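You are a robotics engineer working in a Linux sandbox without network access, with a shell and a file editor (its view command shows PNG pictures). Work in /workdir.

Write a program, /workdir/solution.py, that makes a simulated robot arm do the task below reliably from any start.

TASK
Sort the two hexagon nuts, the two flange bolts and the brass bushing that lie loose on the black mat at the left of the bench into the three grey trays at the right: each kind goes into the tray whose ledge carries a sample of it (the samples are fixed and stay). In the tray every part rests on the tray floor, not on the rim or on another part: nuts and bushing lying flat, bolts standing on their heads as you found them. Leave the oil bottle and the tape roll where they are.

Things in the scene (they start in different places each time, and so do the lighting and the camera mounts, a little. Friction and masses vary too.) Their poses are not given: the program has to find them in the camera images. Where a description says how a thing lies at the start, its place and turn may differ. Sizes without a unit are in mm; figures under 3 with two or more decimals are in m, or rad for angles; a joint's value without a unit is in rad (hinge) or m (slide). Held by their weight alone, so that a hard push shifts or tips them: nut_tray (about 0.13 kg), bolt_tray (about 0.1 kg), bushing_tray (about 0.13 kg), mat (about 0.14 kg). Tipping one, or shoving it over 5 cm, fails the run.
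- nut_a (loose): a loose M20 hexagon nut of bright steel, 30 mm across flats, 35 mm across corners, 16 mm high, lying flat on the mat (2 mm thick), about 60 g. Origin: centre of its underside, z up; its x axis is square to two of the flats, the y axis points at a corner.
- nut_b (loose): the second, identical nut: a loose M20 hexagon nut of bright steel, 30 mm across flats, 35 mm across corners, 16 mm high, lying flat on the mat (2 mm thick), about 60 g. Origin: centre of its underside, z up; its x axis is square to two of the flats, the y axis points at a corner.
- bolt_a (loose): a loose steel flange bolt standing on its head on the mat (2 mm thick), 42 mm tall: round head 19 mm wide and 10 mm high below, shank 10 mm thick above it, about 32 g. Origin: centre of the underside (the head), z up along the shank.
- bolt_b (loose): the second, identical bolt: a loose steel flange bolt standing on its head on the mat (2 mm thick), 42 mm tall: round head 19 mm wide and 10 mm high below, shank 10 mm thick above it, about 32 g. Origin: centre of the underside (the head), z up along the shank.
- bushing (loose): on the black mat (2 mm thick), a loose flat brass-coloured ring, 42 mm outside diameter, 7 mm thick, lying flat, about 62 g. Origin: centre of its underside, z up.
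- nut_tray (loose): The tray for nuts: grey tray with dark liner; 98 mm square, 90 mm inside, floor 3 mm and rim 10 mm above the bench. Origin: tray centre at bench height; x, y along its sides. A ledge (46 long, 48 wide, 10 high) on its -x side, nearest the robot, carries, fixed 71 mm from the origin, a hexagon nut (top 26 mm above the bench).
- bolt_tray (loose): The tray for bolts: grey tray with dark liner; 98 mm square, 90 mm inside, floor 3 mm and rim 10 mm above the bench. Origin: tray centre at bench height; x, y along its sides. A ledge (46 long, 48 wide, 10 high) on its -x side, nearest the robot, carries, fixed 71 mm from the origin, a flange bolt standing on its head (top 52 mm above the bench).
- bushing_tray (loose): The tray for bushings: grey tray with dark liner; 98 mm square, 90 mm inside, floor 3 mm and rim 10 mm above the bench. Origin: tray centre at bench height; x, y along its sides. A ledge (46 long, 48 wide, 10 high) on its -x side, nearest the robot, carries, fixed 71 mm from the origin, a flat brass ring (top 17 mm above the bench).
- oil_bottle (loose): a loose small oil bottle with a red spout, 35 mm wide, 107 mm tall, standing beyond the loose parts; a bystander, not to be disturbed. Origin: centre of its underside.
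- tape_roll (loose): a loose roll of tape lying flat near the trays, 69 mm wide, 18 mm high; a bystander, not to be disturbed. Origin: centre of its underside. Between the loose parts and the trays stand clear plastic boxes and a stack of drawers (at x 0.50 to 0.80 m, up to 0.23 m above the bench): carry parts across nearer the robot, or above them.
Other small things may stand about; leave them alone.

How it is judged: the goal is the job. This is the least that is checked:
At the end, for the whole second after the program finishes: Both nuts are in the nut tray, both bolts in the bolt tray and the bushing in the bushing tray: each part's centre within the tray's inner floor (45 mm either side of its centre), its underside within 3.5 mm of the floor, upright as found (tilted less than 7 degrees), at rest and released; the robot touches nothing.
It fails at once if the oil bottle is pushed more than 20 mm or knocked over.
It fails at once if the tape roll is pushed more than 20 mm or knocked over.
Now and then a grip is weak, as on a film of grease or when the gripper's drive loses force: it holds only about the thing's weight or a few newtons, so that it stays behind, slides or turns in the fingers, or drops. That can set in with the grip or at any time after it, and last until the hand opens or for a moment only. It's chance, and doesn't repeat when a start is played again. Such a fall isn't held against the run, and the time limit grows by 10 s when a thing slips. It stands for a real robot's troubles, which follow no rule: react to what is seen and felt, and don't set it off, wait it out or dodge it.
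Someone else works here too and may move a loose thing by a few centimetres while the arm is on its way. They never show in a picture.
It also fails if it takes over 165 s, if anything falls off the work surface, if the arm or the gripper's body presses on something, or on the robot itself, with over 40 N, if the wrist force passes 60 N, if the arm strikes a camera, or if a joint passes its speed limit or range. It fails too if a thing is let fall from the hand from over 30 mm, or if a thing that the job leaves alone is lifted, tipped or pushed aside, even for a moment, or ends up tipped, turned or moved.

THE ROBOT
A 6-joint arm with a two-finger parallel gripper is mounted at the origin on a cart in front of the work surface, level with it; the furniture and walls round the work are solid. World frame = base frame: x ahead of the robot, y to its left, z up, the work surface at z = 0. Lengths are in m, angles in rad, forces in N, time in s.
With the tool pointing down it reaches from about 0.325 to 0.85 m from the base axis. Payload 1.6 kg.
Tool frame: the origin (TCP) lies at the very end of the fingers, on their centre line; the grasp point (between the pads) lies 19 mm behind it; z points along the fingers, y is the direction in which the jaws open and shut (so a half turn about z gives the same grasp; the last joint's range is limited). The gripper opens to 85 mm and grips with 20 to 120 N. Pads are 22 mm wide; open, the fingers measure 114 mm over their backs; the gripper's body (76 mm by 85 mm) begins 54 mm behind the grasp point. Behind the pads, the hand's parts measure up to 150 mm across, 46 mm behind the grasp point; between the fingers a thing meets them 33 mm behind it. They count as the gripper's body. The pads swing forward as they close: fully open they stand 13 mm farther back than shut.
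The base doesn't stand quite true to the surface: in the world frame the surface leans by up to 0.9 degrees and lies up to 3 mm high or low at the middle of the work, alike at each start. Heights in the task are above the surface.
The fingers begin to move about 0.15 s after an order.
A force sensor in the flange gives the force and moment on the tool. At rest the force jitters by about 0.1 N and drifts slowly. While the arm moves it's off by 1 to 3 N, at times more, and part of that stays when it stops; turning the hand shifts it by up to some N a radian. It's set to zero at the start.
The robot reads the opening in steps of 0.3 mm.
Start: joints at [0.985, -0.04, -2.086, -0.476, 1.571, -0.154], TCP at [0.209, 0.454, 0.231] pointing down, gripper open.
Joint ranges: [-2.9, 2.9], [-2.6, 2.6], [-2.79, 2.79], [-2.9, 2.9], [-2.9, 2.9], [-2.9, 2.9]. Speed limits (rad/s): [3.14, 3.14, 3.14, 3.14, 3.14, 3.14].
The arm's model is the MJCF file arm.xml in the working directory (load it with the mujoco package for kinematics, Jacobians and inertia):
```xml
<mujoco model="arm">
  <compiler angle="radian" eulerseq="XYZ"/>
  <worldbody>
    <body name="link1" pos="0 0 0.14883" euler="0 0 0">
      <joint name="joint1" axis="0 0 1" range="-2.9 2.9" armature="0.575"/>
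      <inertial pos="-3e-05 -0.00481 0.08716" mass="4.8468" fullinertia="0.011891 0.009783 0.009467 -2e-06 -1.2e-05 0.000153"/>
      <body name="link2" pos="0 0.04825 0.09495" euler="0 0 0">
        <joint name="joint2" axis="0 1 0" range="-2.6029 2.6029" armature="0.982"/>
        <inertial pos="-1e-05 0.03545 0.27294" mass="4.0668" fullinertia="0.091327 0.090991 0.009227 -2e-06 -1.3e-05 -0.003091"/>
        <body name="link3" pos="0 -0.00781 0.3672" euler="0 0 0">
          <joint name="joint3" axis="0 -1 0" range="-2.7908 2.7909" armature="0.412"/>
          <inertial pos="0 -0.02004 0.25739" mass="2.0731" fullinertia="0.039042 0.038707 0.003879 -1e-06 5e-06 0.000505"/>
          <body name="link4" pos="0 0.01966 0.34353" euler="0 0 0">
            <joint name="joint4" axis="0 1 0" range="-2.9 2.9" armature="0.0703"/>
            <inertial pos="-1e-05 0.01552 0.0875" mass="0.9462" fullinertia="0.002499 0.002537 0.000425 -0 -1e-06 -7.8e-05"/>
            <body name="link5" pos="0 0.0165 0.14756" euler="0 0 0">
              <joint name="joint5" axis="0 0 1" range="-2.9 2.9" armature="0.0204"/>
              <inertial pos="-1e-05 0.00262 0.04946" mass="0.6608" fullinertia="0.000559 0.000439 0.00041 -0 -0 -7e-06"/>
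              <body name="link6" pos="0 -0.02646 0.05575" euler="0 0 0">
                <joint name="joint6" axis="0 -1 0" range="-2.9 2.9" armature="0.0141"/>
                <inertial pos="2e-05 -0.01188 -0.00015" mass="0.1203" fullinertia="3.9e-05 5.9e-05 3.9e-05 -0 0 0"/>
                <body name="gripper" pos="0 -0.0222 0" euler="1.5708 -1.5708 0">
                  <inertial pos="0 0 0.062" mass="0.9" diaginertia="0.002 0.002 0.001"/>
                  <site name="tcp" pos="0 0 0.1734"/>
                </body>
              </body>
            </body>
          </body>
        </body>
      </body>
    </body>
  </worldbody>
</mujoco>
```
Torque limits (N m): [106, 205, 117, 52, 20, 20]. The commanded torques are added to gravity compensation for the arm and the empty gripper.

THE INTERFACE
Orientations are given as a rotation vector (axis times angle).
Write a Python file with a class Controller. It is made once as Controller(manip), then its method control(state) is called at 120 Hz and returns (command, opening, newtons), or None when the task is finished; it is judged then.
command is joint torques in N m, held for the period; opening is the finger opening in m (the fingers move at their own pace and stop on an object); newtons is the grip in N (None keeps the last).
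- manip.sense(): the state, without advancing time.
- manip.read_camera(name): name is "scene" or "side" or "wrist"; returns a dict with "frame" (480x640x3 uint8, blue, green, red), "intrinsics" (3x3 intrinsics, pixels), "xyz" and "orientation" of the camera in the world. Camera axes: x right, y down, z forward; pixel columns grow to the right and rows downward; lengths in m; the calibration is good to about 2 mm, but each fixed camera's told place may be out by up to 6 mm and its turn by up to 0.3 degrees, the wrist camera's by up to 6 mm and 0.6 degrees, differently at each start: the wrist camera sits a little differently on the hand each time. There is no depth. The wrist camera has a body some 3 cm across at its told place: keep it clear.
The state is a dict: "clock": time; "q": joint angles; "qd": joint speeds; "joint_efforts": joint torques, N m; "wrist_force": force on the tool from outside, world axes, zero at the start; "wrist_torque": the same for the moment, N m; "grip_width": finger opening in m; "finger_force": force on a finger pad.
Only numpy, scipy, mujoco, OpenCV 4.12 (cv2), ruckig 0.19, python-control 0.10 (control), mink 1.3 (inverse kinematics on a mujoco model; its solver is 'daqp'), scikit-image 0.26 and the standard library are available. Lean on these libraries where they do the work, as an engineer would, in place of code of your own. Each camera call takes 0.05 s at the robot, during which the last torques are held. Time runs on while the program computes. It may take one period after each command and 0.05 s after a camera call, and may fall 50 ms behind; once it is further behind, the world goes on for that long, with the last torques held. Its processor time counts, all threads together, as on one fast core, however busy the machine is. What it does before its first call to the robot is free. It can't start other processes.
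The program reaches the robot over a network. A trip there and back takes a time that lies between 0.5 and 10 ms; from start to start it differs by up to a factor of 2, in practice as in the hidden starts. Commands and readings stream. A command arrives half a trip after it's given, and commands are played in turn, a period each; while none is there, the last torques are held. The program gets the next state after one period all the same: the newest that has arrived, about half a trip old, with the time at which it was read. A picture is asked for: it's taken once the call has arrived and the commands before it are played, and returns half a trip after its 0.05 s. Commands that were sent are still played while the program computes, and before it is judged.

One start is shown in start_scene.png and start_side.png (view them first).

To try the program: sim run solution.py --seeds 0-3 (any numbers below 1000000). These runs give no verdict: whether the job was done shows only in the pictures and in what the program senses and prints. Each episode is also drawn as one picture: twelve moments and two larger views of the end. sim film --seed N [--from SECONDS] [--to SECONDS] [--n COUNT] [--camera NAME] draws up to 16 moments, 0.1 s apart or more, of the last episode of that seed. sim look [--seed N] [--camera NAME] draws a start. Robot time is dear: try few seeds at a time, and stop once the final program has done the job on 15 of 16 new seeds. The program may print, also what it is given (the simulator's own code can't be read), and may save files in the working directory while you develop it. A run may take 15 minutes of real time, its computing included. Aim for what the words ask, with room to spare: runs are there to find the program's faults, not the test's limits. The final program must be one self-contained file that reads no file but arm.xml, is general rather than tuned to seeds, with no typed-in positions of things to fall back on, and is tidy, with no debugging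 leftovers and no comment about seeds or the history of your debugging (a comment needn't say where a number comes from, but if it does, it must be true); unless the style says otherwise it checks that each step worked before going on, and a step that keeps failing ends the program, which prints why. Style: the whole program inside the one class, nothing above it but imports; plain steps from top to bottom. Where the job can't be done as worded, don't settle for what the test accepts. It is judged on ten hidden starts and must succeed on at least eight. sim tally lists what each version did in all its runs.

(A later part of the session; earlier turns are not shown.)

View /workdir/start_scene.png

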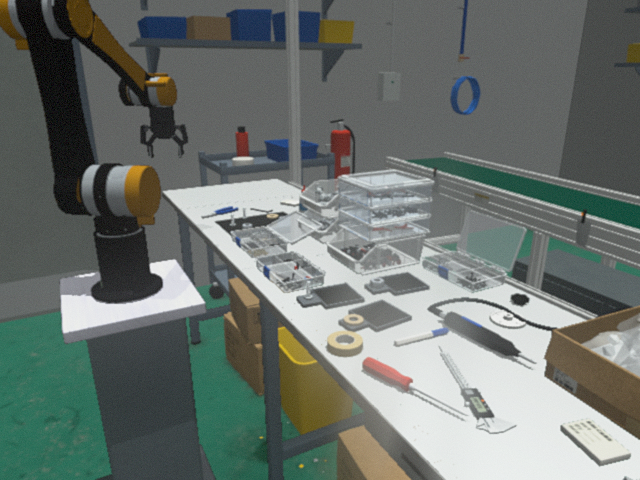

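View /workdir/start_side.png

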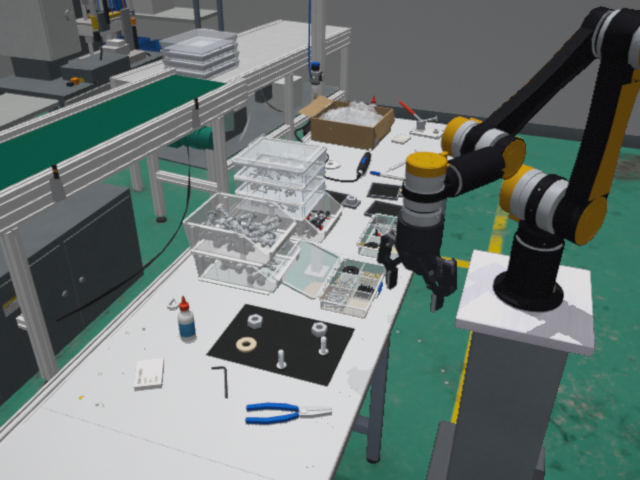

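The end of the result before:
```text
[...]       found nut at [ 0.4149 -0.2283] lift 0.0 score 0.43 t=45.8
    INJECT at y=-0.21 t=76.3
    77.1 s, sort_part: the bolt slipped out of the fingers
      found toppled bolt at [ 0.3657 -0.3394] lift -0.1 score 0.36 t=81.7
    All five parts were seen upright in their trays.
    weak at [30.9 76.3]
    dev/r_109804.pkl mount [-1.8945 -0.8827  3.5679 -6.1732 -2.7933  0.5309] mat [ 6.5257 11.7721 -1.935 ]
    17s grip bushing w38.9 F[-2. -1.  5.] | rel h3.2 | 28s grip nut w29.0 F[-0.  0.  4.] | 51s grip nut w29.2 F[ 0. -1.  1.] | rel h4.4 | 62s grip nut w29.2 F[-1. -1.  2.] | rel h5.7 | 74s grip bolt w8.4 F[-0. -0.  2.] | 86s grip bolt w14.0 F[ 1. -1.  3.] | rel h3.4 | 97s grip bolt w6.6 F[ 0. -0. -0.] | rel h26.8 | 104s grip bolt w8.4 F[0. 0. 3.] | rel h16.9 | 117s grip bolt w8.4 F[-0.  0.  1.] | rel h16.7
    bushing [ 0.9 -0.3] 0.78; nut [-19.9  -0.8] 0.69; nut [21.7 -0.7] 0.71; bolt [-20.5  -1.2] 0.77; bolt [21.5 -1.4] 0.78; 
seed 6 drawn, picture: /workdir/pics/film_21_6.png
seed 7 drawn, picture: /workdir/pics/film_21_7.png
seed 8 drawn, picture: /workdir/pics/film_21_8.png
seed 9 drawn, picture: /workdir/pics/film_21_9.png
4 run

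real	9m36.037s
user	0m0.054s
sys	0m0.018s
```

```bash
cd /workdir; python3 dev/v.py 92747 84 105; sim film --seed 8 --from 36.9 --to 42 --n 12 --camera wrist
```

View /workdir/dev/v.png

View /workdir/pics/film_21_8.png

```text
picture: /workdir/pics/part_0_8.png
```

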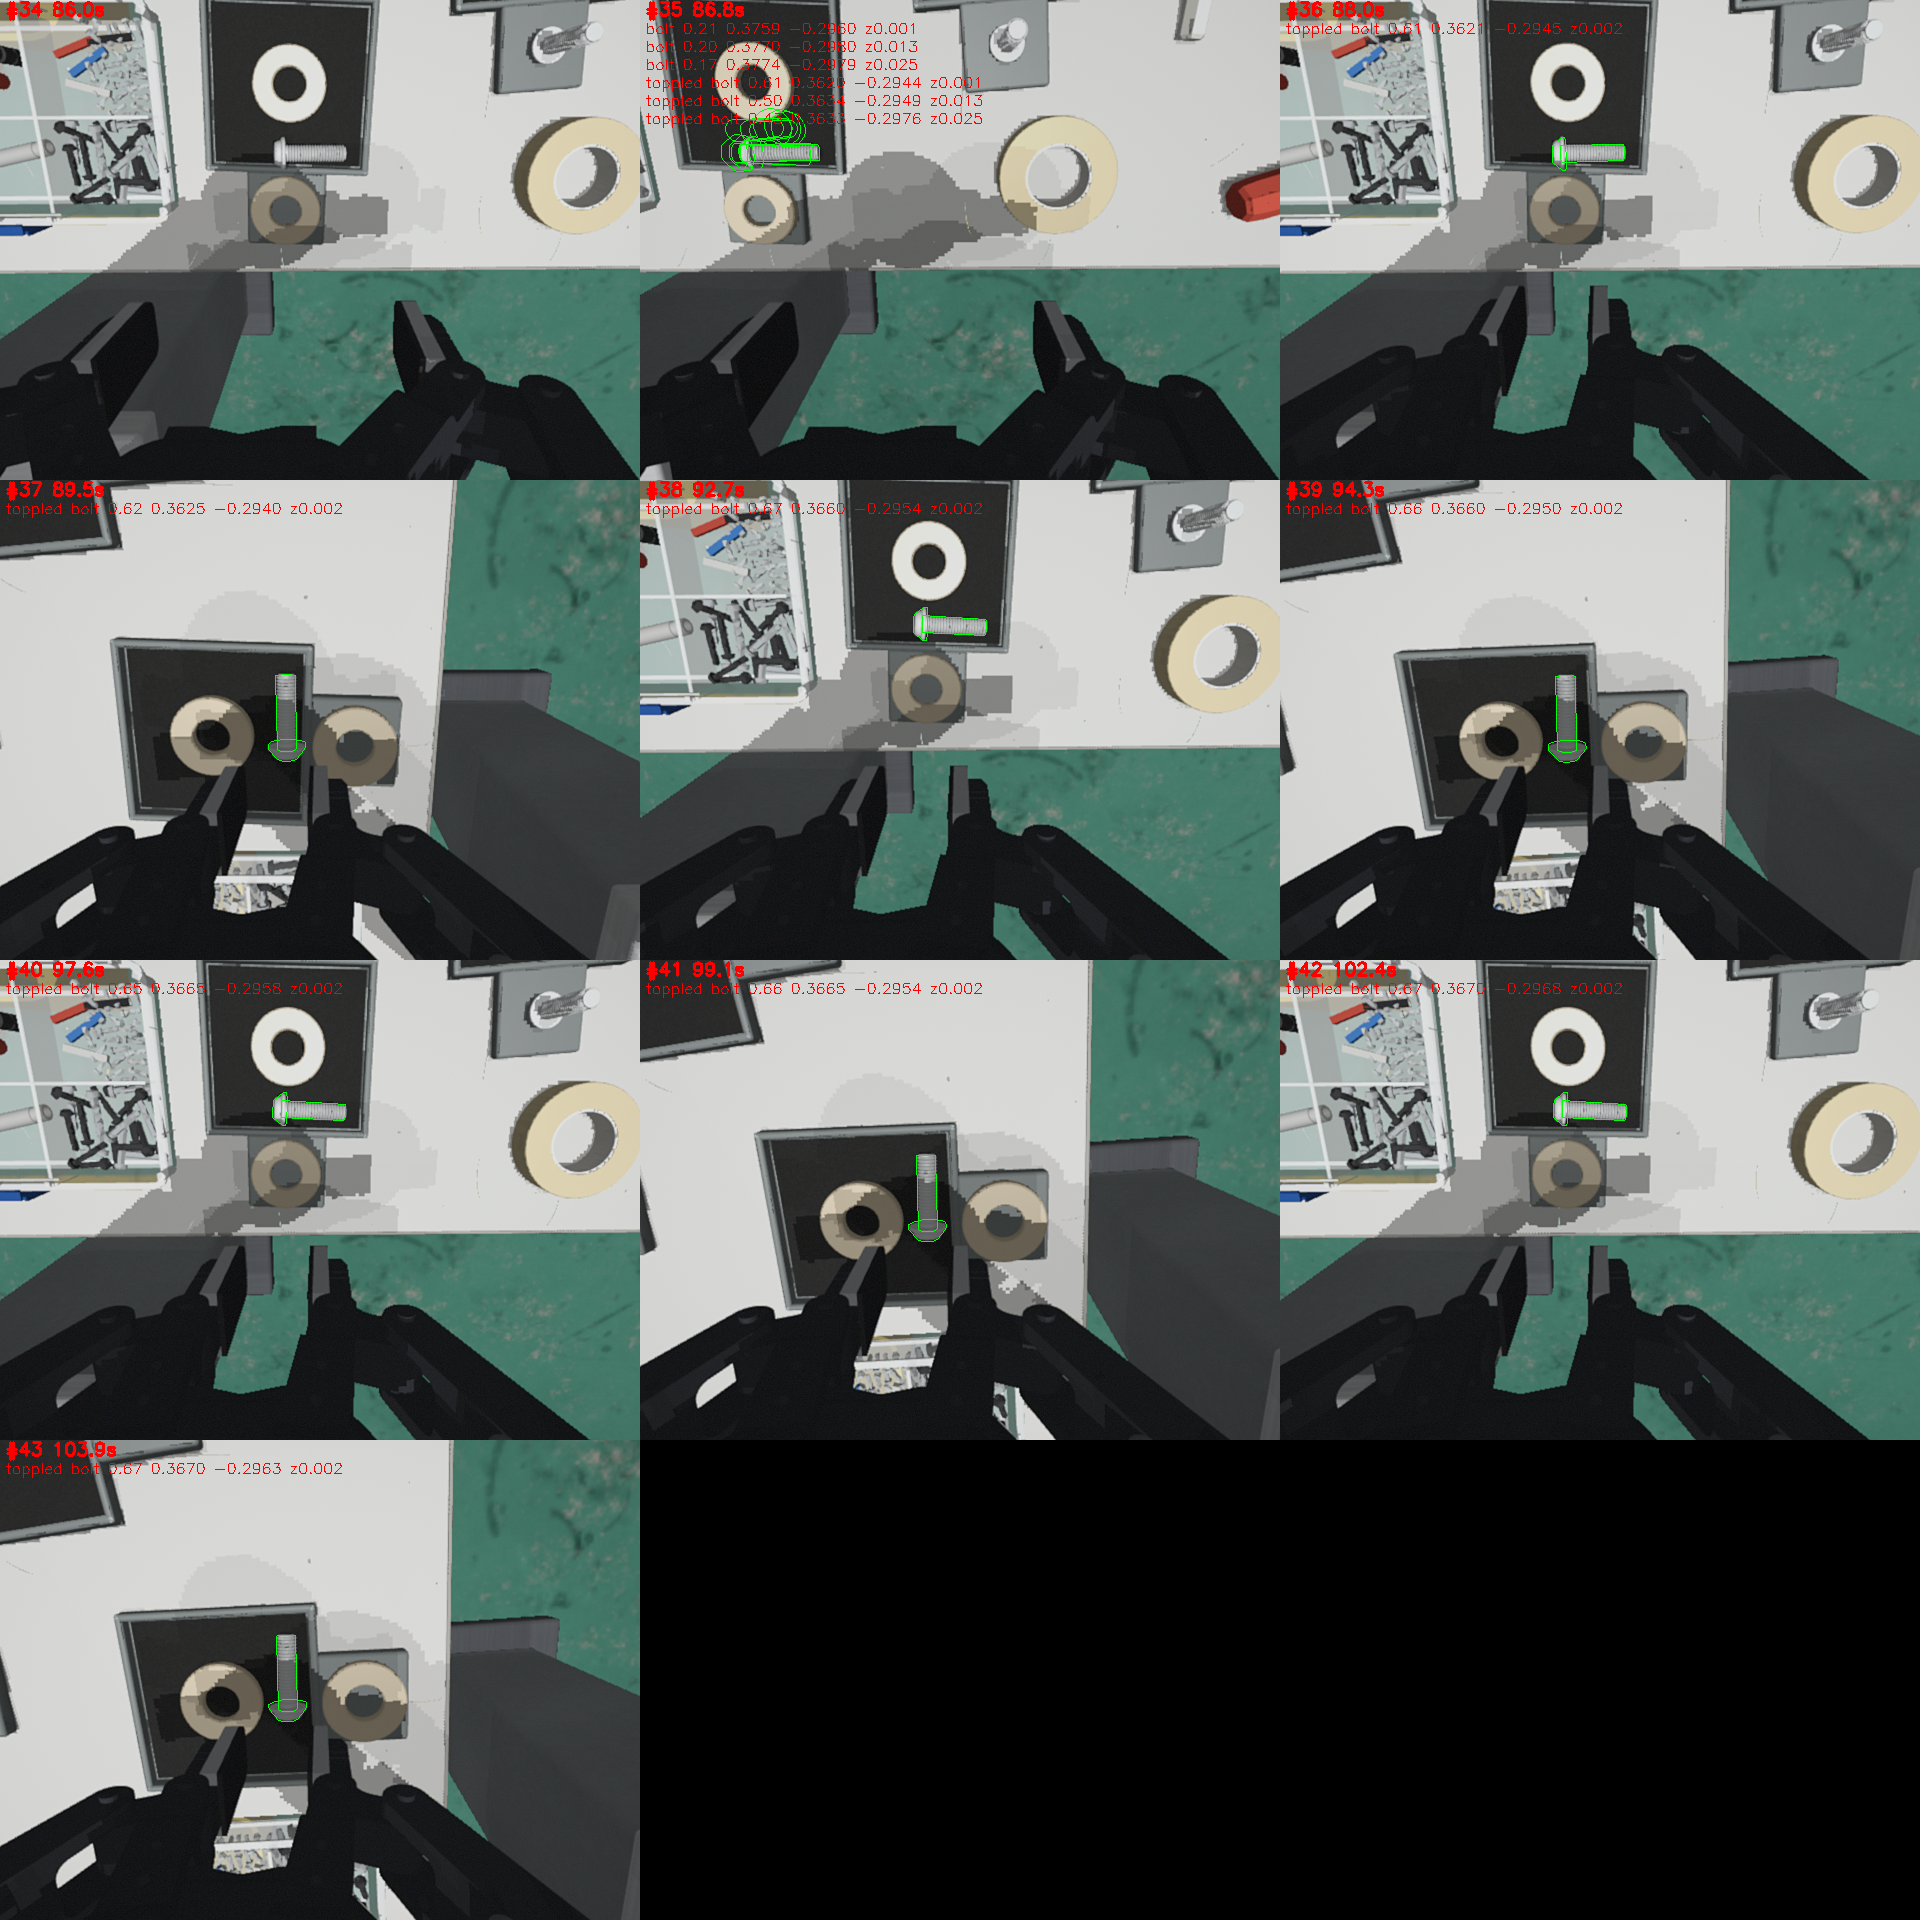

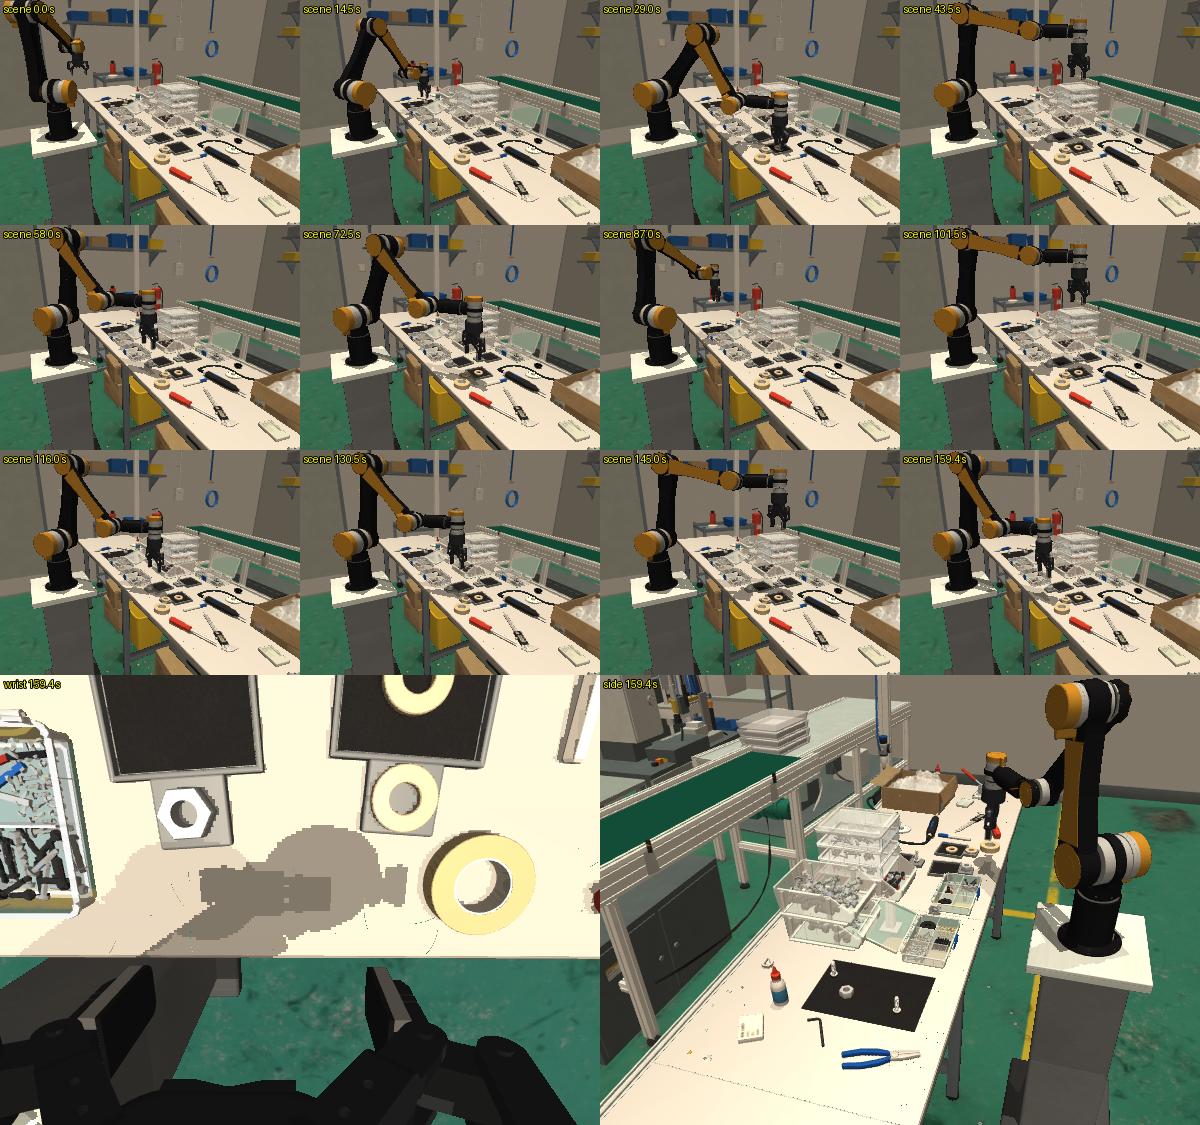

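View /workdir/pics/part_0_8.png

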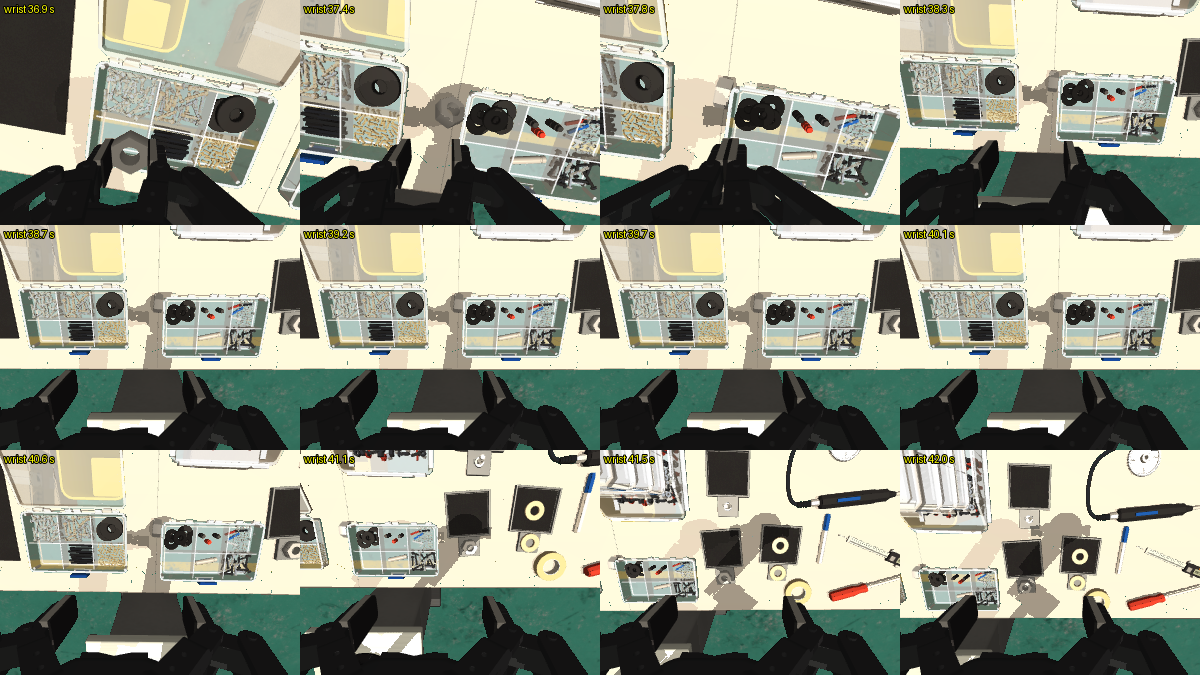

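```bash
cd /workdir; PYTHONPATH=dev python3 - <<'E'
from ed import *
import ed,re
span("        top = cv2.GaussianBlur(np.log","    def template",'''        top = cv2.GaussianBlur(self.top_view(view, view.log_blue_red, corner, z, size, step), (0, 0), 0.9)
        gx, gy = (cv2.Sobel(top, cv2.CV_32F, *order, scale=1 / 8) for order in ((1, 0), (0, 1)))
        cos, sin = ((term[..., 0] + term[..., 1]) / 2 for term in (gx * gx - gy * gy, 2 * gx * gy))
        strength = np.sqrt(cv2.magnitude(cos, sin))
        scale = (strength + 1e-6) * (cv2.dilate(strength, np.ones((5, 5))) + 0.012)
        return cv2.merge([cos / scale, sin / scale])

''')
rep("""grey=picture["frame"].max(2).astype(np.float32),""","""log_blue_red=np.log(np.float32(picture["frame"][..., ::2]) + 60),""")
rep("""        profile = map_coordinates(cv2.GaussianBlur(view.grey, (0, 0), 0.8), [""","""        grey = cv2.GaussianBlur(np.float32(cv2.cvtColor(view.frame, cv2.COLOR_BGR2GRAY)), (0, 0), 0.8)
        profile = map_coordinates(grey, [""")
span("        tried = []\n","    def measure",'''        def promise(fit):
            return self.margin(fit) - 0.3 * np.linalg.norm(fit.xy - part.xy)

        visited, fits = [], []
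        for guess in sorted(guesses, key=promise, reverse=True)[:5]:
            if guess.score > 0.15 and all(np.linalg.norm(guess.xy - xy) > 0.03 for xy in visited):
                visited.append(guess.xy)
                fits.append((yield from self.measure(part, guess.xy)))
                if self.margin(fits[-1]) > 0:
                    break
        believed = [fit for fit in fits if self.margin(fit) > 0 or (fit.score > 0.27 and promise(fit) > -0.18)]
        if not believed:
            raise self.Failed(f"the lost {part.kind} is not to be seen")
        vars(part).update(vars(max(believed, key=self.margin)))

''')
rep("                break\n        def promise","                break\n\n        def promise")
rep("yield from self.search(part)","yield from self.insist(self.search, part, tries=2)")
rep("""        self.opening = shape.width + (0.006""","""        along, width = shape.handles[len(self.blocked_yaws) % len(shape.handles)]
        self.opening = width + (0.006""")
rep("to_handle = self.turned([shape.handle, 0]","to_handle = self.turned([along, 0]")
rep("""        yield from self.grip(part, shape.width)
        yield from self.rise(self.CLEAR + shape.height)
        self.check_grip(part)
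""","""        yield from self.grip(part, width)
        yield from self.rise(self.CLEAR + shape.height)
        self.check_grip(part)
        return along
""")
rep("""        yield from self.pick(part)
        standing""","""        along = yield from self.pick(part)
        standing""")
rep("self.turned([shape.handle, 0], heading)","self.turned([along, 0], heading)")
rep("width = self.shapes[part.shape].waist","width = dict(self.shapes[part.shape].handles)[0]")
rep("if not -0.006 < closed - width < 0.002:","if not max(width - 0.008, 0.004) < closed < width + 0.002:")
rep(" waist=0.0346,",""); rep(" waist=0.010,","")
rep("width=0.019, handle=-0.017","handles=[(-0.017, 0.019), (0, 0.010)]")
ed.t=re.sub(r"width=([\d.]+), handle=0,",r"handles=[(0, \1)],",ed.t)
rep("self.shapes[part.shape].width / 2 + 0.024","self.shapes[part.shape].handles[0][1] / 2 + 0.024")
rep("""        tips = np.array([[x, side * (shape.width / 2 + y)] for""","""        along, width = shape.handles[0]
        tips = np.array([[x, side * (width / 2 + y)] for""".replace("along,","_,"))
rep("(shape.width / 2 + 0.015)","(shape.handles[0][1] / 2 + 0.015)")
rep("""        The fingers grip it where it is width wide, handle along its x axis, with their tips between
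        grip_height and highest_grip, at a multiple of grasp_step from its yaw. waist is the width at its origin.
""","""        The fingers grip it at one of its handles (distance along its x axis, width there), with their tips
        between grip_height and highest_grip, turned from its yaw by a multiple of grasp_step.
""")
rep('''grip it and lift it."""''','''grip it and lift it.

        Returns how far along the part it is held.
        """''')
save()
w=open('dev/wrap.py').read()
w=w.replace("d.pop('grey')","d.pop('log_blue_red')").replace("            pickle.dump(","            for v in s.views: v['frame']=cv2.imencode('.jpg',v['frame'],[1,95])[1]\n            pickle.dump(")
w+='''    def find_trays(s):
        yield from Base.find_trays(s)
        import itertools
        S=np.array([f['score'] for _,f in s.finds[-9:]]).reshape(3,3); r=sorted(S[[0,1,2],p].sum() for p in itertools.permutations(range(3)))
        print('samples %.2f vs %.2f; trays %.2f; parts %.2f; hints %d'%(r[-1],r[-2],min(t.score for t in s.trays.values()),min(p.score for p in s.parts),len(s.tray_hints)))
'''
open('dev/wrap.py','w').write(w)
v=open('dev/v.py').read().replace("v['frame'].copy()","cv2.imdecode(v['frame'],1)"); open('dev/v.py','w').write(v)
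E
grep -n "\.width\|\.handle\b" solution.py; time dev/go 10-17
```

```text
216:        swing = 0.013 * (self.opening**3 - shape.width**3) / 0.085**3  # of the pads, as they close
seed 10: ran (52.43 s, 1.57 s of it while the program computed)
  peaks (forces smoothed over 0.04 s; joint_speed as a share of its limit): {'wrist_N': 2.01, 'joint_speed': 0.64}
  printed:
    7.2 s, calibrate: the views of the mat do not agree
    14.4 s, calibrate: the views of the mat do not agree
    21.7 s, calibrate: the views of the mat do not agree
    28.9 s, calibrate: the views of the mat do not agree
    36.2 s, calibrate: the views of the mat do not agree
    43.5 s, calibrate: the views of the mat do not agree
    50.7 s, calibrate: the views of the mat do not agree
    Giving up: calibrate keeps failing: the views of the mat do not agree
    weak at []
    dev/r_105593.pkl mount [0. 0. 0. 0. 0. 0.] mat [2. 0. 0.]
    
seed 11: stopped at 14.54 s: the program stopped with an error, or used up its computing time (14.54 s, 0.71 s of it while the program computed)
  peaks (forces smoothed over 0.04 s; joint_speed as a share of its limit): {'wrist_N': 2.95, 'joint_speed': 0.65}
  printed:
    Traceback (most recent call last):
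      File "/workdir/dev/run.py", line 807, in control
        r=Base.control(s,st) if st['clock']<162 else None
          ~~~~~~~~~~~~^^^^^^
      File "/workdir/dev/run.py", line 66, in control
        return next(self.steps, None)
      File "/workdir/dev/run.py", line 80, in run
        yield from self.insist(self.sort_all, tries=3)
      File "/workdir/dev/run.py", line 89, in insist
        return (yield from step(*args))
                ^^^^^^^^^^^^^^^^^^^^^^
      File "/workdir/dev/run.py", line 160, in sort_all
        yield from self.insist(self.sort_part, max(waiting, key=self.ease))
      File "/workdir/dev/run.py", line 89, in insist
        return (yield from step(*args))
                ^^^^^^^^^^^^^^^^^^^^^^
      File "/workdir/dev/run.py", line 175, in sort_part
        yield from self.pick(part)
      File "/workdir/dev/run.py", line 207, in pick
        yield from self.reach_down(part, np.r_[handle, part.z + shape.grip_height, yaw, 0, 0])
      File "/workdir/dev/run.py", line 216, in reach_down
        swing = 0.013 * (self.opening**3 - shape.width**3) / 0.085**3  # of the pads, as they close
                                           ^^^^^^^^^^^
    AttributeError: 'types.SimpleNamespace' object has no attribute 'width'
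    samples 1.71 vs 1.26; trays 0.39; parts 0.73; hints 3
seed 12: stopped at 14.65 s: the program stopped with an error, or used up its computing time (14.65 s, 0.88 s of it while the program computed)
  peaks (forces smoothed over 0.04 s; joint_speed as a share of its limit): {'wrist_N': 3.02, 'joint_speed': 0.65}
  printed:
    Traceback (most recent call last):
      File "/workdir/dev/run.py", line 807, in control
        r=Base.control(s,st) if st['clock']<162 else None
          ~~~~~~~~~~~~^^^^^^
      File "/workdir/dev/run.py", line 66, in control
        return next(self.steps, None)
      File "/workdir/dev/run.py", line 80, in run
        yield from self.insist(self.sort_all, tries=3)
      File "/workdir/dev/run.py", line 89, in insist
        return (yield from step(*args))
                ^^^^^^^^^^^^^^^^^^^^^^
      File "/workdir/dev/run.py", line 160, in sort_all
        yield from self.insist(self.sort_part, max(waiting, key=self.ease))
      File "/workdir/dev/run.py", line 89, in insist
        return (yield from step(*args))
                ^^^^^^^^^^^^^^^^^^^^^^
      File "/workdir/dev/run.py", line 175, in sort_part
        yield from self.pick(part)
      File "/workdir/dev/run.py", line 207, in pick
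        yield from self.reach_down(part, np.r_[handle, part.z + shape.grip_height, yaw, 0, 0])
      File "/workdir/dev/run.py", line 216, in reach_down
        swing = 0.013 * (self.opening**3 - shape.width**3) / 0.085**3  # of the pads, as they close
                                           ^^^^^^^^^^^
    AttributeError: 'types.SimpleNamespace' object has no attribute 'width'
    samples 1.68 vs 1.20; trays 0.54; parts 0.71; hints 3
seed 13: stopped at 14.75 s: the program stopped with an error, or used up its computing time (14.75 s, 0.83 s of it while the program computed)
  peaks (forces smoothed over 0.04 s; joint_speed as a share of its limit): {'wrist_N': 2.74, 'joint_speed': 0.65}
  printed:
    Traceback (most recent call last):
      File "/workdir/dev/run.py", line 807, in control
        r=Base.control(s,st) if st['clock']<162 else None
          ~~~~~~~~~~~~^^^^^^
      File "/workdir/dev/run.py", line 66, in control
        return next(self.steps, None)
      File "/workdir/dev/run.py", line 80, in run
        yield from self.insist(self.sort_all, tries=3)
      File "/workdir/dev/run.py", line 89, in insist
        return (yield from step(*args))
                ^^^^^^^^^^^^^^^^^^^^^^
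      File "/workdir/dev/run.py", line 160, in sort_all
        yield from self.insist(self.sort_part, max(waiting, key=self.ease))
      File "/workdir/dev/run.py", line 89, in insist
        return (yield from step(*args))
                ^^^^^^^^^^^^^^^^^^^^^^
      File "/workdir/dev/run.py", line 175, in sort_part
        yield from self.pick(part)
      File "/workdir/dev/run.py", line 207, in pick
        yield from self.reach_down(part, np.r_[handle, part.z + shape.grip_height, yaw, 0, 0])
      File "/workdir/dev/run.py", line 216, in reach_down
        swing = 0.013 * (self.opening**3 - shape.width**3) / 0.085**3  # of the pads, as they close
                                           ^^^^^^^^^^^
    AttributeError: 'types.SimpleNamespace' object has no attribute 'width'
    samples 1.48 vs 1.18; trays 0.50; parts 0.67; hints 3
seed 14: stopped at 15.33 s: the program stopped with an error, or used up its computing time (15.33 s, 0.93 s of it while the program computed)
  peaks (forces smoothed over 0.04 s; joint_speed as a share of its limit): {'wrist_N': 2.89, 'joint_speed': 0.65}
  printed:
    Traceback (most recent call last):
      File "/workdir/dev/run.py", line 807, in control
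        r=Base.control(s,st) if st['clock']<162 else None
          ~~~~~~~~~~~~^^^^^^
      File "/workdir/dev/run.py", line 66, in control
        return next(self.steps, None)
      File "/workdir/dev/run.py", line 80, in run
        yield from self.insist(self.sort_all, tries=3)
      File "/workdir/dev/run.py", line 89, in insist
        return (yield from step(*args))
                ^^^^^^^^^^^^^^^^^^^^^^
      File "/workdir/dev/run.py", line 160, in sort_all
        yield from self.insist(self.sort_part, max(waiting, key=self.ease))
      File "/workdir/dev/run.py", line 89, in insist
        return (yield from step(*args))
                ^^^^^^^^^^^^^^^^^^^^^^
      File "/workdir/dev/run.py", line 175, in sort_part
        yield from self.pick(part)
      File "/workdir/dev/run.py", line 207, in pick
        yield from self.reach_down(part, np.r_[handle, part.z + shape.grip_height, yaw, 0, 0])
      File "/workdir/dev/run.py", line 216, in reach_down
        swing = 0.013 * (self.opening**3 - shape.width**3) / 0.085**3  # of the pads, as they close
                                           ^^^^^^^^^^^
    AttributeError: 'types.SimpleNamespace' object has no attribute 'width'
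    samples 1.49 vs 1.11; trays 0.50; parts 0.62; hints 3
seed 15: stopped at 15.23 s: the program stopped with an error, or used up its computing time (15.23 s, 0.71 s of it while the program computed)
  peaks (forces smoothed over 0.04 s; joint_speed as a share of its limit): {'wrist_N': 2.62, 'joint_speed': 0.65}
  printed:
    Traceback (most recent call last):
      File "/workdir/dev/run.py", line 807, in control
        r=Base.control(s,st) if st['clock']<162 else None
          ~~~~~~~~~~~~^^^^^^
      File "/workdir/dev/run.py", line 66, in control
        return next(self.steps, None)
      File "/workdir/dev/run.py", line 80, in run
        yield from self.insist(self.sort_all, tries=3)
      File "/workdir/dev/run.py", line 89, in insist
        return (yield from step(*args))
                ^^^^^^^^^^^^^^^^^^^^^^
      File "/workdir/dev/run.py", line 160, in sort_all
        yield from self.insist(self.sort_part, max(waiting, key=self.ease))
      File "/workdir/dev/run.py", line 89, in insist
        return (yield from step(*args))
                ^^^^^^^^^^^^^^^^^^^^^^
      File "/workdir/dev/run.py", line 175, in sort_part
        yield from self.pick(part)
      File "/workdir/dev/run.py", line 207, in pick
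        yield from self.reach_down(part, np.r_[handle, part.z + shape.grip_height, yaw, 0, 0])
      File "/workdir/dev/run.py", line 216, in reach_down
        swing = 0.013 * (self.opening**3 - shape.width**3) / 0.085**3  # of the pads, as they close
                                           ^^^^^^^^^^^
    AttributeError: 'types.SimpleNamespace' object has no attribute 'width'
    samples 1.48 vs 1.19; trays 0.54; parts 0.68; hints 3
seed 16: stopped at 14.72 s: the program stopped with an error, or used up its computing time (14.72 s, 0.73 s of it while the program computed)
  peaks (forces smoothed over 0.04 s; joint_speed as a share of its limit): {'wrist_N': 3.16, 'joint_speed': 0.65}
  printed:
    Traceback (most recent call last):
      File "/workdir/dev/run.py", line 807, in control
        r=Base.control(s,st) if st['clock']<162 else None
          ~~~~~~~~~~~~^^^^^^
      File "/workdir/dev/run.py", line 66, in control
        return next(self.steps, None)
      File "/workdir/dev/run.py", line 80, in run
        yield from self.insist(self.sort_all, tries=3)
      File "/workdir/dev/run.py", line 89, in insist
        return (yield from step(*args))
                ^^^^^^^^^^^^^^^^^^^^^^
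      File "/workdir/dev/run.py", line 160, in sort_all
        yield from self.insist(self.sort_part, max(waiting, key=self.ease))
      File "/workdir/dev/run.py", line 89, in insist
        return (yield from step(*args))
                ^^^^^^^^^^^^^^^^^^^^^^
      File "/workdir/dev/run.py", line 175, in sort_part
        yield from self.pick(part)
      File "/workdir/dev/run.py", line 207, in pick
        yield from self.reach_down(part, np.r_[handle, part.z + shape.grip_height, yaw, 0, 0])
      File "/workdir/dev/run.py", line 216, in reach_down
        swing = 0.013 * (self.opening**3 - shape.width**3) / 0.085**3  # of the pads, as they close
                                           ^^^^^^^^^^^
    AttributeError: 'types.SimpleNamespace' object has no attribute 'width'
    samples 1.47 vs 1.13; trays 0.56; parts 0.66; hints 3
seed 17: stopped at 14.95 s: the program stopped with an error, or used up its computing time (14.95 s, 1.04 s of it while the program computed)
  peaks (forces smoothed over 0.04 s; joint_speed as a share of its limit): {'wrist_N': 2.98, 'joint_speed': 0.65}
  printed:
    Traceback (most recent call last):
      File "/workdir/dev/run.py", line 807, in control
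        r=Base.control(s,st) if st['clock']<162 else None
          ~~~~~~~~~~~~^^^^^^
      File "/workdir/dev/run.py", line 66, in control
        return next(self.steps, None)
      File "/workdir/dev/run.py", line 80, in run
        yield from self.insist(self.sort_all, tries=3)
      File "/workdir/dev/run.py", line 89, in insist
        return (yield from step(*args))
                ^^^^^^^^^^^^^^^^^^^^^^
      File "/workdir/dev/run.py", line 160, in sort_all
        yield from self.insist(self.sort_part, max(waiting, key=self.ease))
      File "/workdir/dev/run.py", line 89, in insist
        return (yield from step(*args))
                ^^^^^^^^^^^^^^^^^^^^^^
      File "/workdir/dev/run.py", line 175, in sort_part
        yield from self.pick(part)
      File "/workdir/dev/run.py", line 207, in pick
        yield from self.reach_down(part, np.r_[handle, part.z + shape.grip_height, yaw, 0, 0])
      File "/workdir/dev/run.py", line 216, in reach_down
        swing = 0.013 * (self.opening**3 - shape.width**3) / 0.085**3  # of the pads, as they close
                                           ^^^^^^^^^^^
    AttributeError: 'types.SimpleNamespace' object has no attribute 'width'
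    samples 1.49 vs 1.11; trays 0.52; parts 0.52; hints 3
seed 10 drawn, picture: /workdir/pics/film_29_10.png
seed 11 drawn, picture: /workdir/pics/film_29_11.png
seed 12 drawn, picture: /workdir/pics/film_29_12.png
seed 13 drawn, picture: /workdir/pics/film_29_13.png
seed 14 drawn, picture: /workdir/pics/film_29_14.png
seed 15 drawn, picture: /workdir/pics/film_29_15.png
seed 16 drawn, picture: /workdir/pics/film_29_16.png
seed 17 drawn, picture: /workdir/pics/film_29_17.png
8 run

real	3m8.864s
user	0m0.042s
sys	0m0.017s
```

```bash
cd /workdir; PYTHONPATH=dev python3 - <<'E'
from ed import *
rep("def reach_down(self, part, grasp)","def reach_down(self, part, width, grasp)")
rep("shape.width**3","width**3"); rep("self.reach_down(part, np","self.reach_down(part, width, np")
save()
E
cat > dev/c10.py <<'E'
import sys,pickle; sys.path[:0]=['.','dev']
from solution import *
from m import sheet
D=pickle.load(open('dev/r_105593.pkl','rb')); c=Controller(None); print(D['mat']); ims=[]
for v in D['views'][:7]:
    im=cv2.imdecode(v['frame'],1)
    cv2.polylines(im,[np.int32(c.project(Record(**v),c.mat_points(D['mat'],np.array([[1,1],[1,-1],[-1,-1],[-1,1]]))))],True,(0,255,0)); ims.append(im)
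sheet(ims[:6],3,'dev/v.png')
E
python3 dev/c10.py
```

View /workdir/dev/v.png

```text
[0.53199995 0.34599996 0.002      0.         0.         1.57079633
 0.04399999 0.03299998]
```

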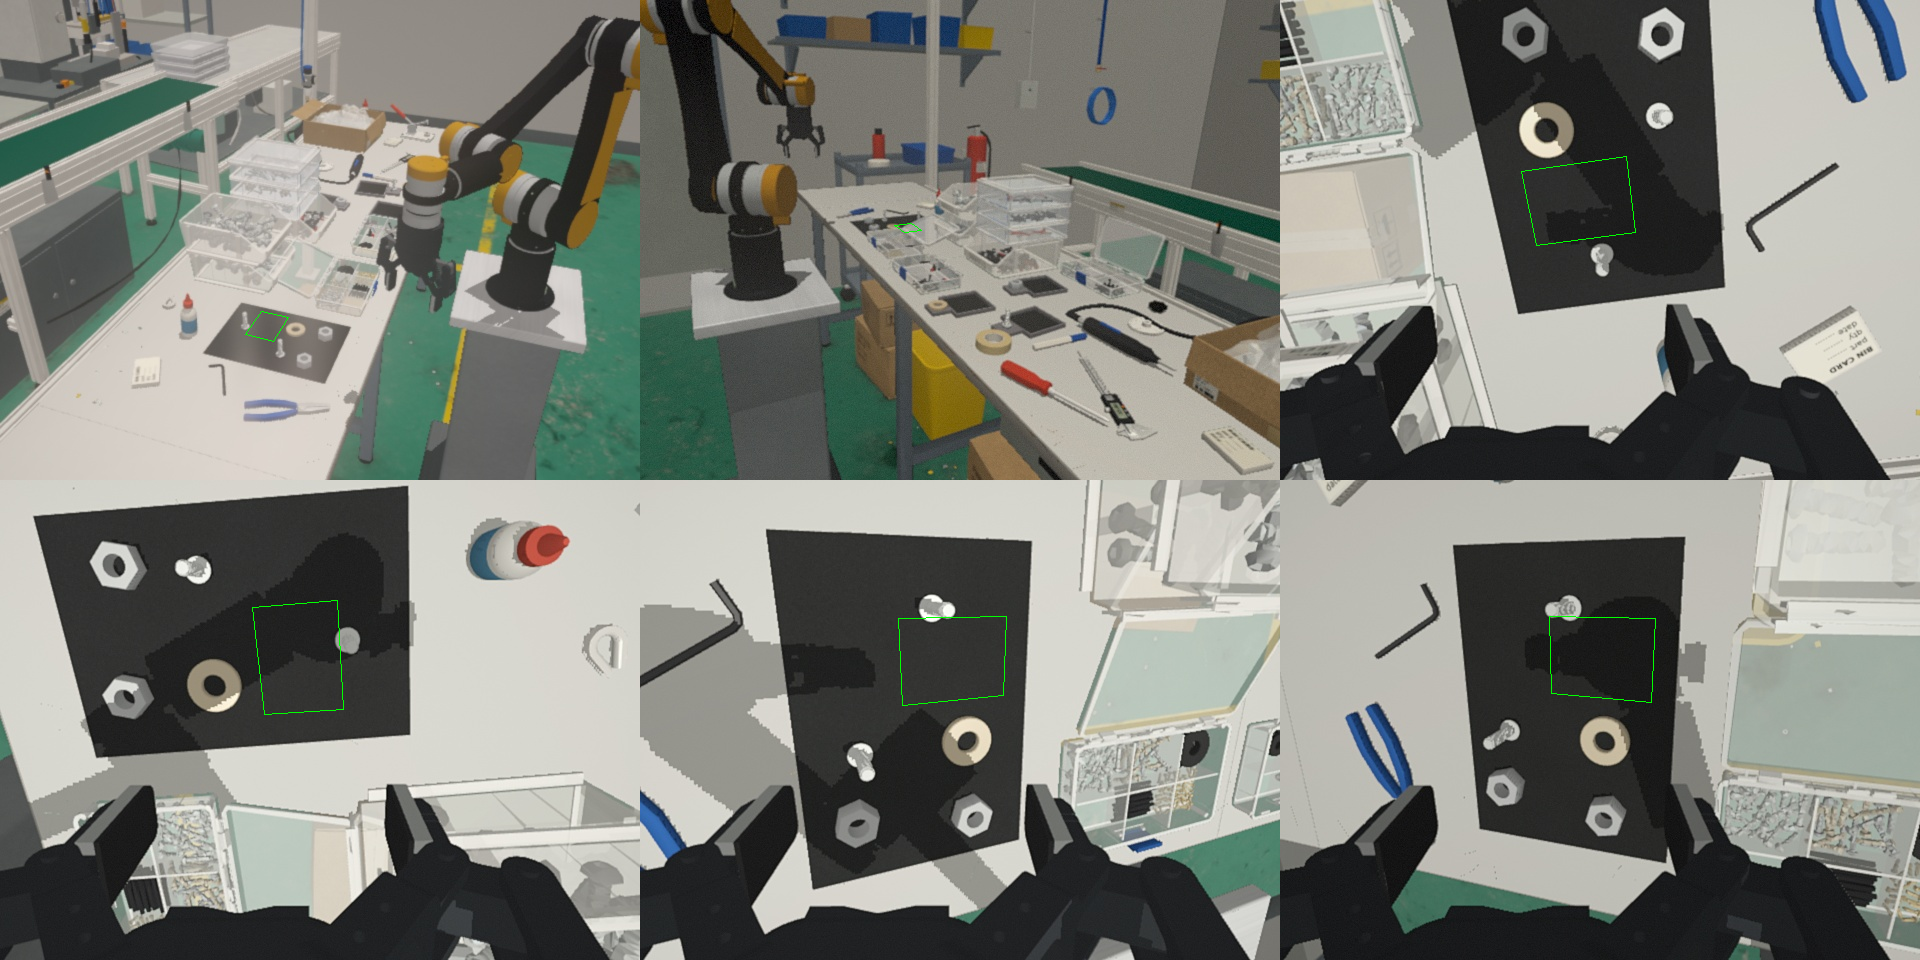

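```bash
cd /workdir; PYTHONPATH=dev python3 - <<'E'
from ed import *
span("        mats, trays = self.dark","    def calibrate",'''        levels = (0.5, 0.6, 0.7, 0.8)  # glare can make black look grey
        mats = [patch for level in levels for patch in self.dark_patches(side, 1, level, 0.02)]
        trays = max((self.dark_patches(scene, -1, level, 0.066) for level in levels),
                    key=lambda patches: min(len(patches), len(self.COUNT)))
        if not mats or not trays:
            raise self.Failed("the fixed cameras do not show the mat and the trays")
        mat = max(mats, key=lambda patch: np.prod(patch.sides) * patch.fill**6)
        self.mat = np.r_[mat.xy, self.MAT_TOP, 0, 0, mat.yaw, mat.sides / 2]
        self.tray_hints = np.array([patch.xy for patch in trays])

''')
span("    def dark_patches","    @staticmethod\n    def mat_points",'''    def dark_patches(self, view, side, level, width):
        """Rectangles round the grey patches on one side (1 left, -1 right) darker than level times the bench."""
        corner, step = np.array([self.NEAREST_X, 0.4 * side - 0.26]), 0.002
        top = self.top_view(view, cv2.blur(view.frame, (3, 3)), corner, 0, 260, step)
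        top = top / np.percentile(top, 75, axis=(0, 1))
        dark = np.uint8((top.mean(2) < level) & (np.ptp(top, axis=2) < 0.12))
        outlines, _ = cv2.findContours(dark, cv2.RETR_EXTERNAL, cv2.CHAIN_APPROX_SIMPLE)
        cv2.drawContours(dark, outlines, -1, 1, cv2.FILLED)
        wide = cv2.morphologyEx(dark, cv2.MORPH_OPEN, np.ones((round(width / step) | 1,) * 2), borderValue=0)
        patches = []
        for outline in cv2.findContours(wide, cv2.RETR_EXTERNAL, cv2.CHAIN_APPROX_SIMPLE)[0]:
            centre, sides, degrees = cv2.minAreaRect(outline)
            patches.append(Record(xy=corner + step * np.array(centre), sides=step * np.array(sides),
                                  yaw=np.radians(degrees), fill=cv2.contourArea(outline) / np.prod(sides)))
        return patches

''')
span("        trays = [self.find(view, \"tray\", hint","        scores = np.array",'''        hints = list(self.tray_hints) + [patch.xy for patch in self.dark_patches(view, -1, 0.5, 0.066)
                                         if np.linalg.norm(self.tray_hints - patch.xy, axis=1).min() > 0.05]
        trays = []
        for fit in sorted((self.find(view, "tray", hint, 0.06, lift=0) for hint in hints), key=self.margin, reverse=True):
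            if len(trays) < len(self.COUNT) and fit.score > 0.3 and all(self.room_in_tray(fit.xy, tray) < -0.04 for tray in trays):
                trays.append(fit)
        if len(trays) < len(self.COUNT):
            self.tray_hints = np.array(hints)
            raise self.Failed(f"only {len(trays)} trays are recognised")
''')
rep("if min(tray.score for tray in trays) < 0.3 or np.median","if np.median")
rep("the three trays and their samples are not all recognised","the samples on the ledges are not recognised")
save()
E
mkdir -p dev/looks; time (for s in $(seq 10 45); do for c in side scene; do f=$(sim look --seed $s --camera $c | sed 's/picture: //'); cp $f dev/looks/${c}_$s.png; done; done)
cat > dev/lk.py <<'E'
import sys,pickle; sys.path[:0]=['.','dev']
from solution import *
from m import sheet
o=pickle.load(open('dev/p0.pkl','rb')); c=Controller(None); ims=[]
for s in range(10,46):
    V={n:Record(frame=cv2.imread('dev/looks/%s_%d.png'%(n,s)),intrinsics=o[n]['intrinsics'],xyz=o[n]['xyz'],turn=Rotation.from_rotvec(o[n]['orientation']).as_matrix(),on_wrist=False) for n in ('side','scene')}
    def look(n):
        yield; return V[n]
    c.look=look; list(c.find_work_areas()); a,b=V['side'].frame,V['scene'].frame
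    cv2.polylines(a,[np.int32(c.project(V['side'],c.mat_points(c.mat,np.array([[1,1],[1,-1],[-1,-1],[-1,1]]))))],True,(0,255,0))
    for p in c.project(V['scene'],np.c_[c.tray_hints,0*c.tray_hints[:,0]]): cv2.circle(b,tuple(np.int32(p)),3,(0,255,0),-1)
    ims.append(np.hstack([a[270:410,160:390],b[240:380,260:470]]))
sheet(ims,4,'dev/v.png')
E
python3 dev/lk.py
```

View /workdir/dev/v.png

```text

real	3m36.453s
user	0m3.287s
sys	0m0.835s
```

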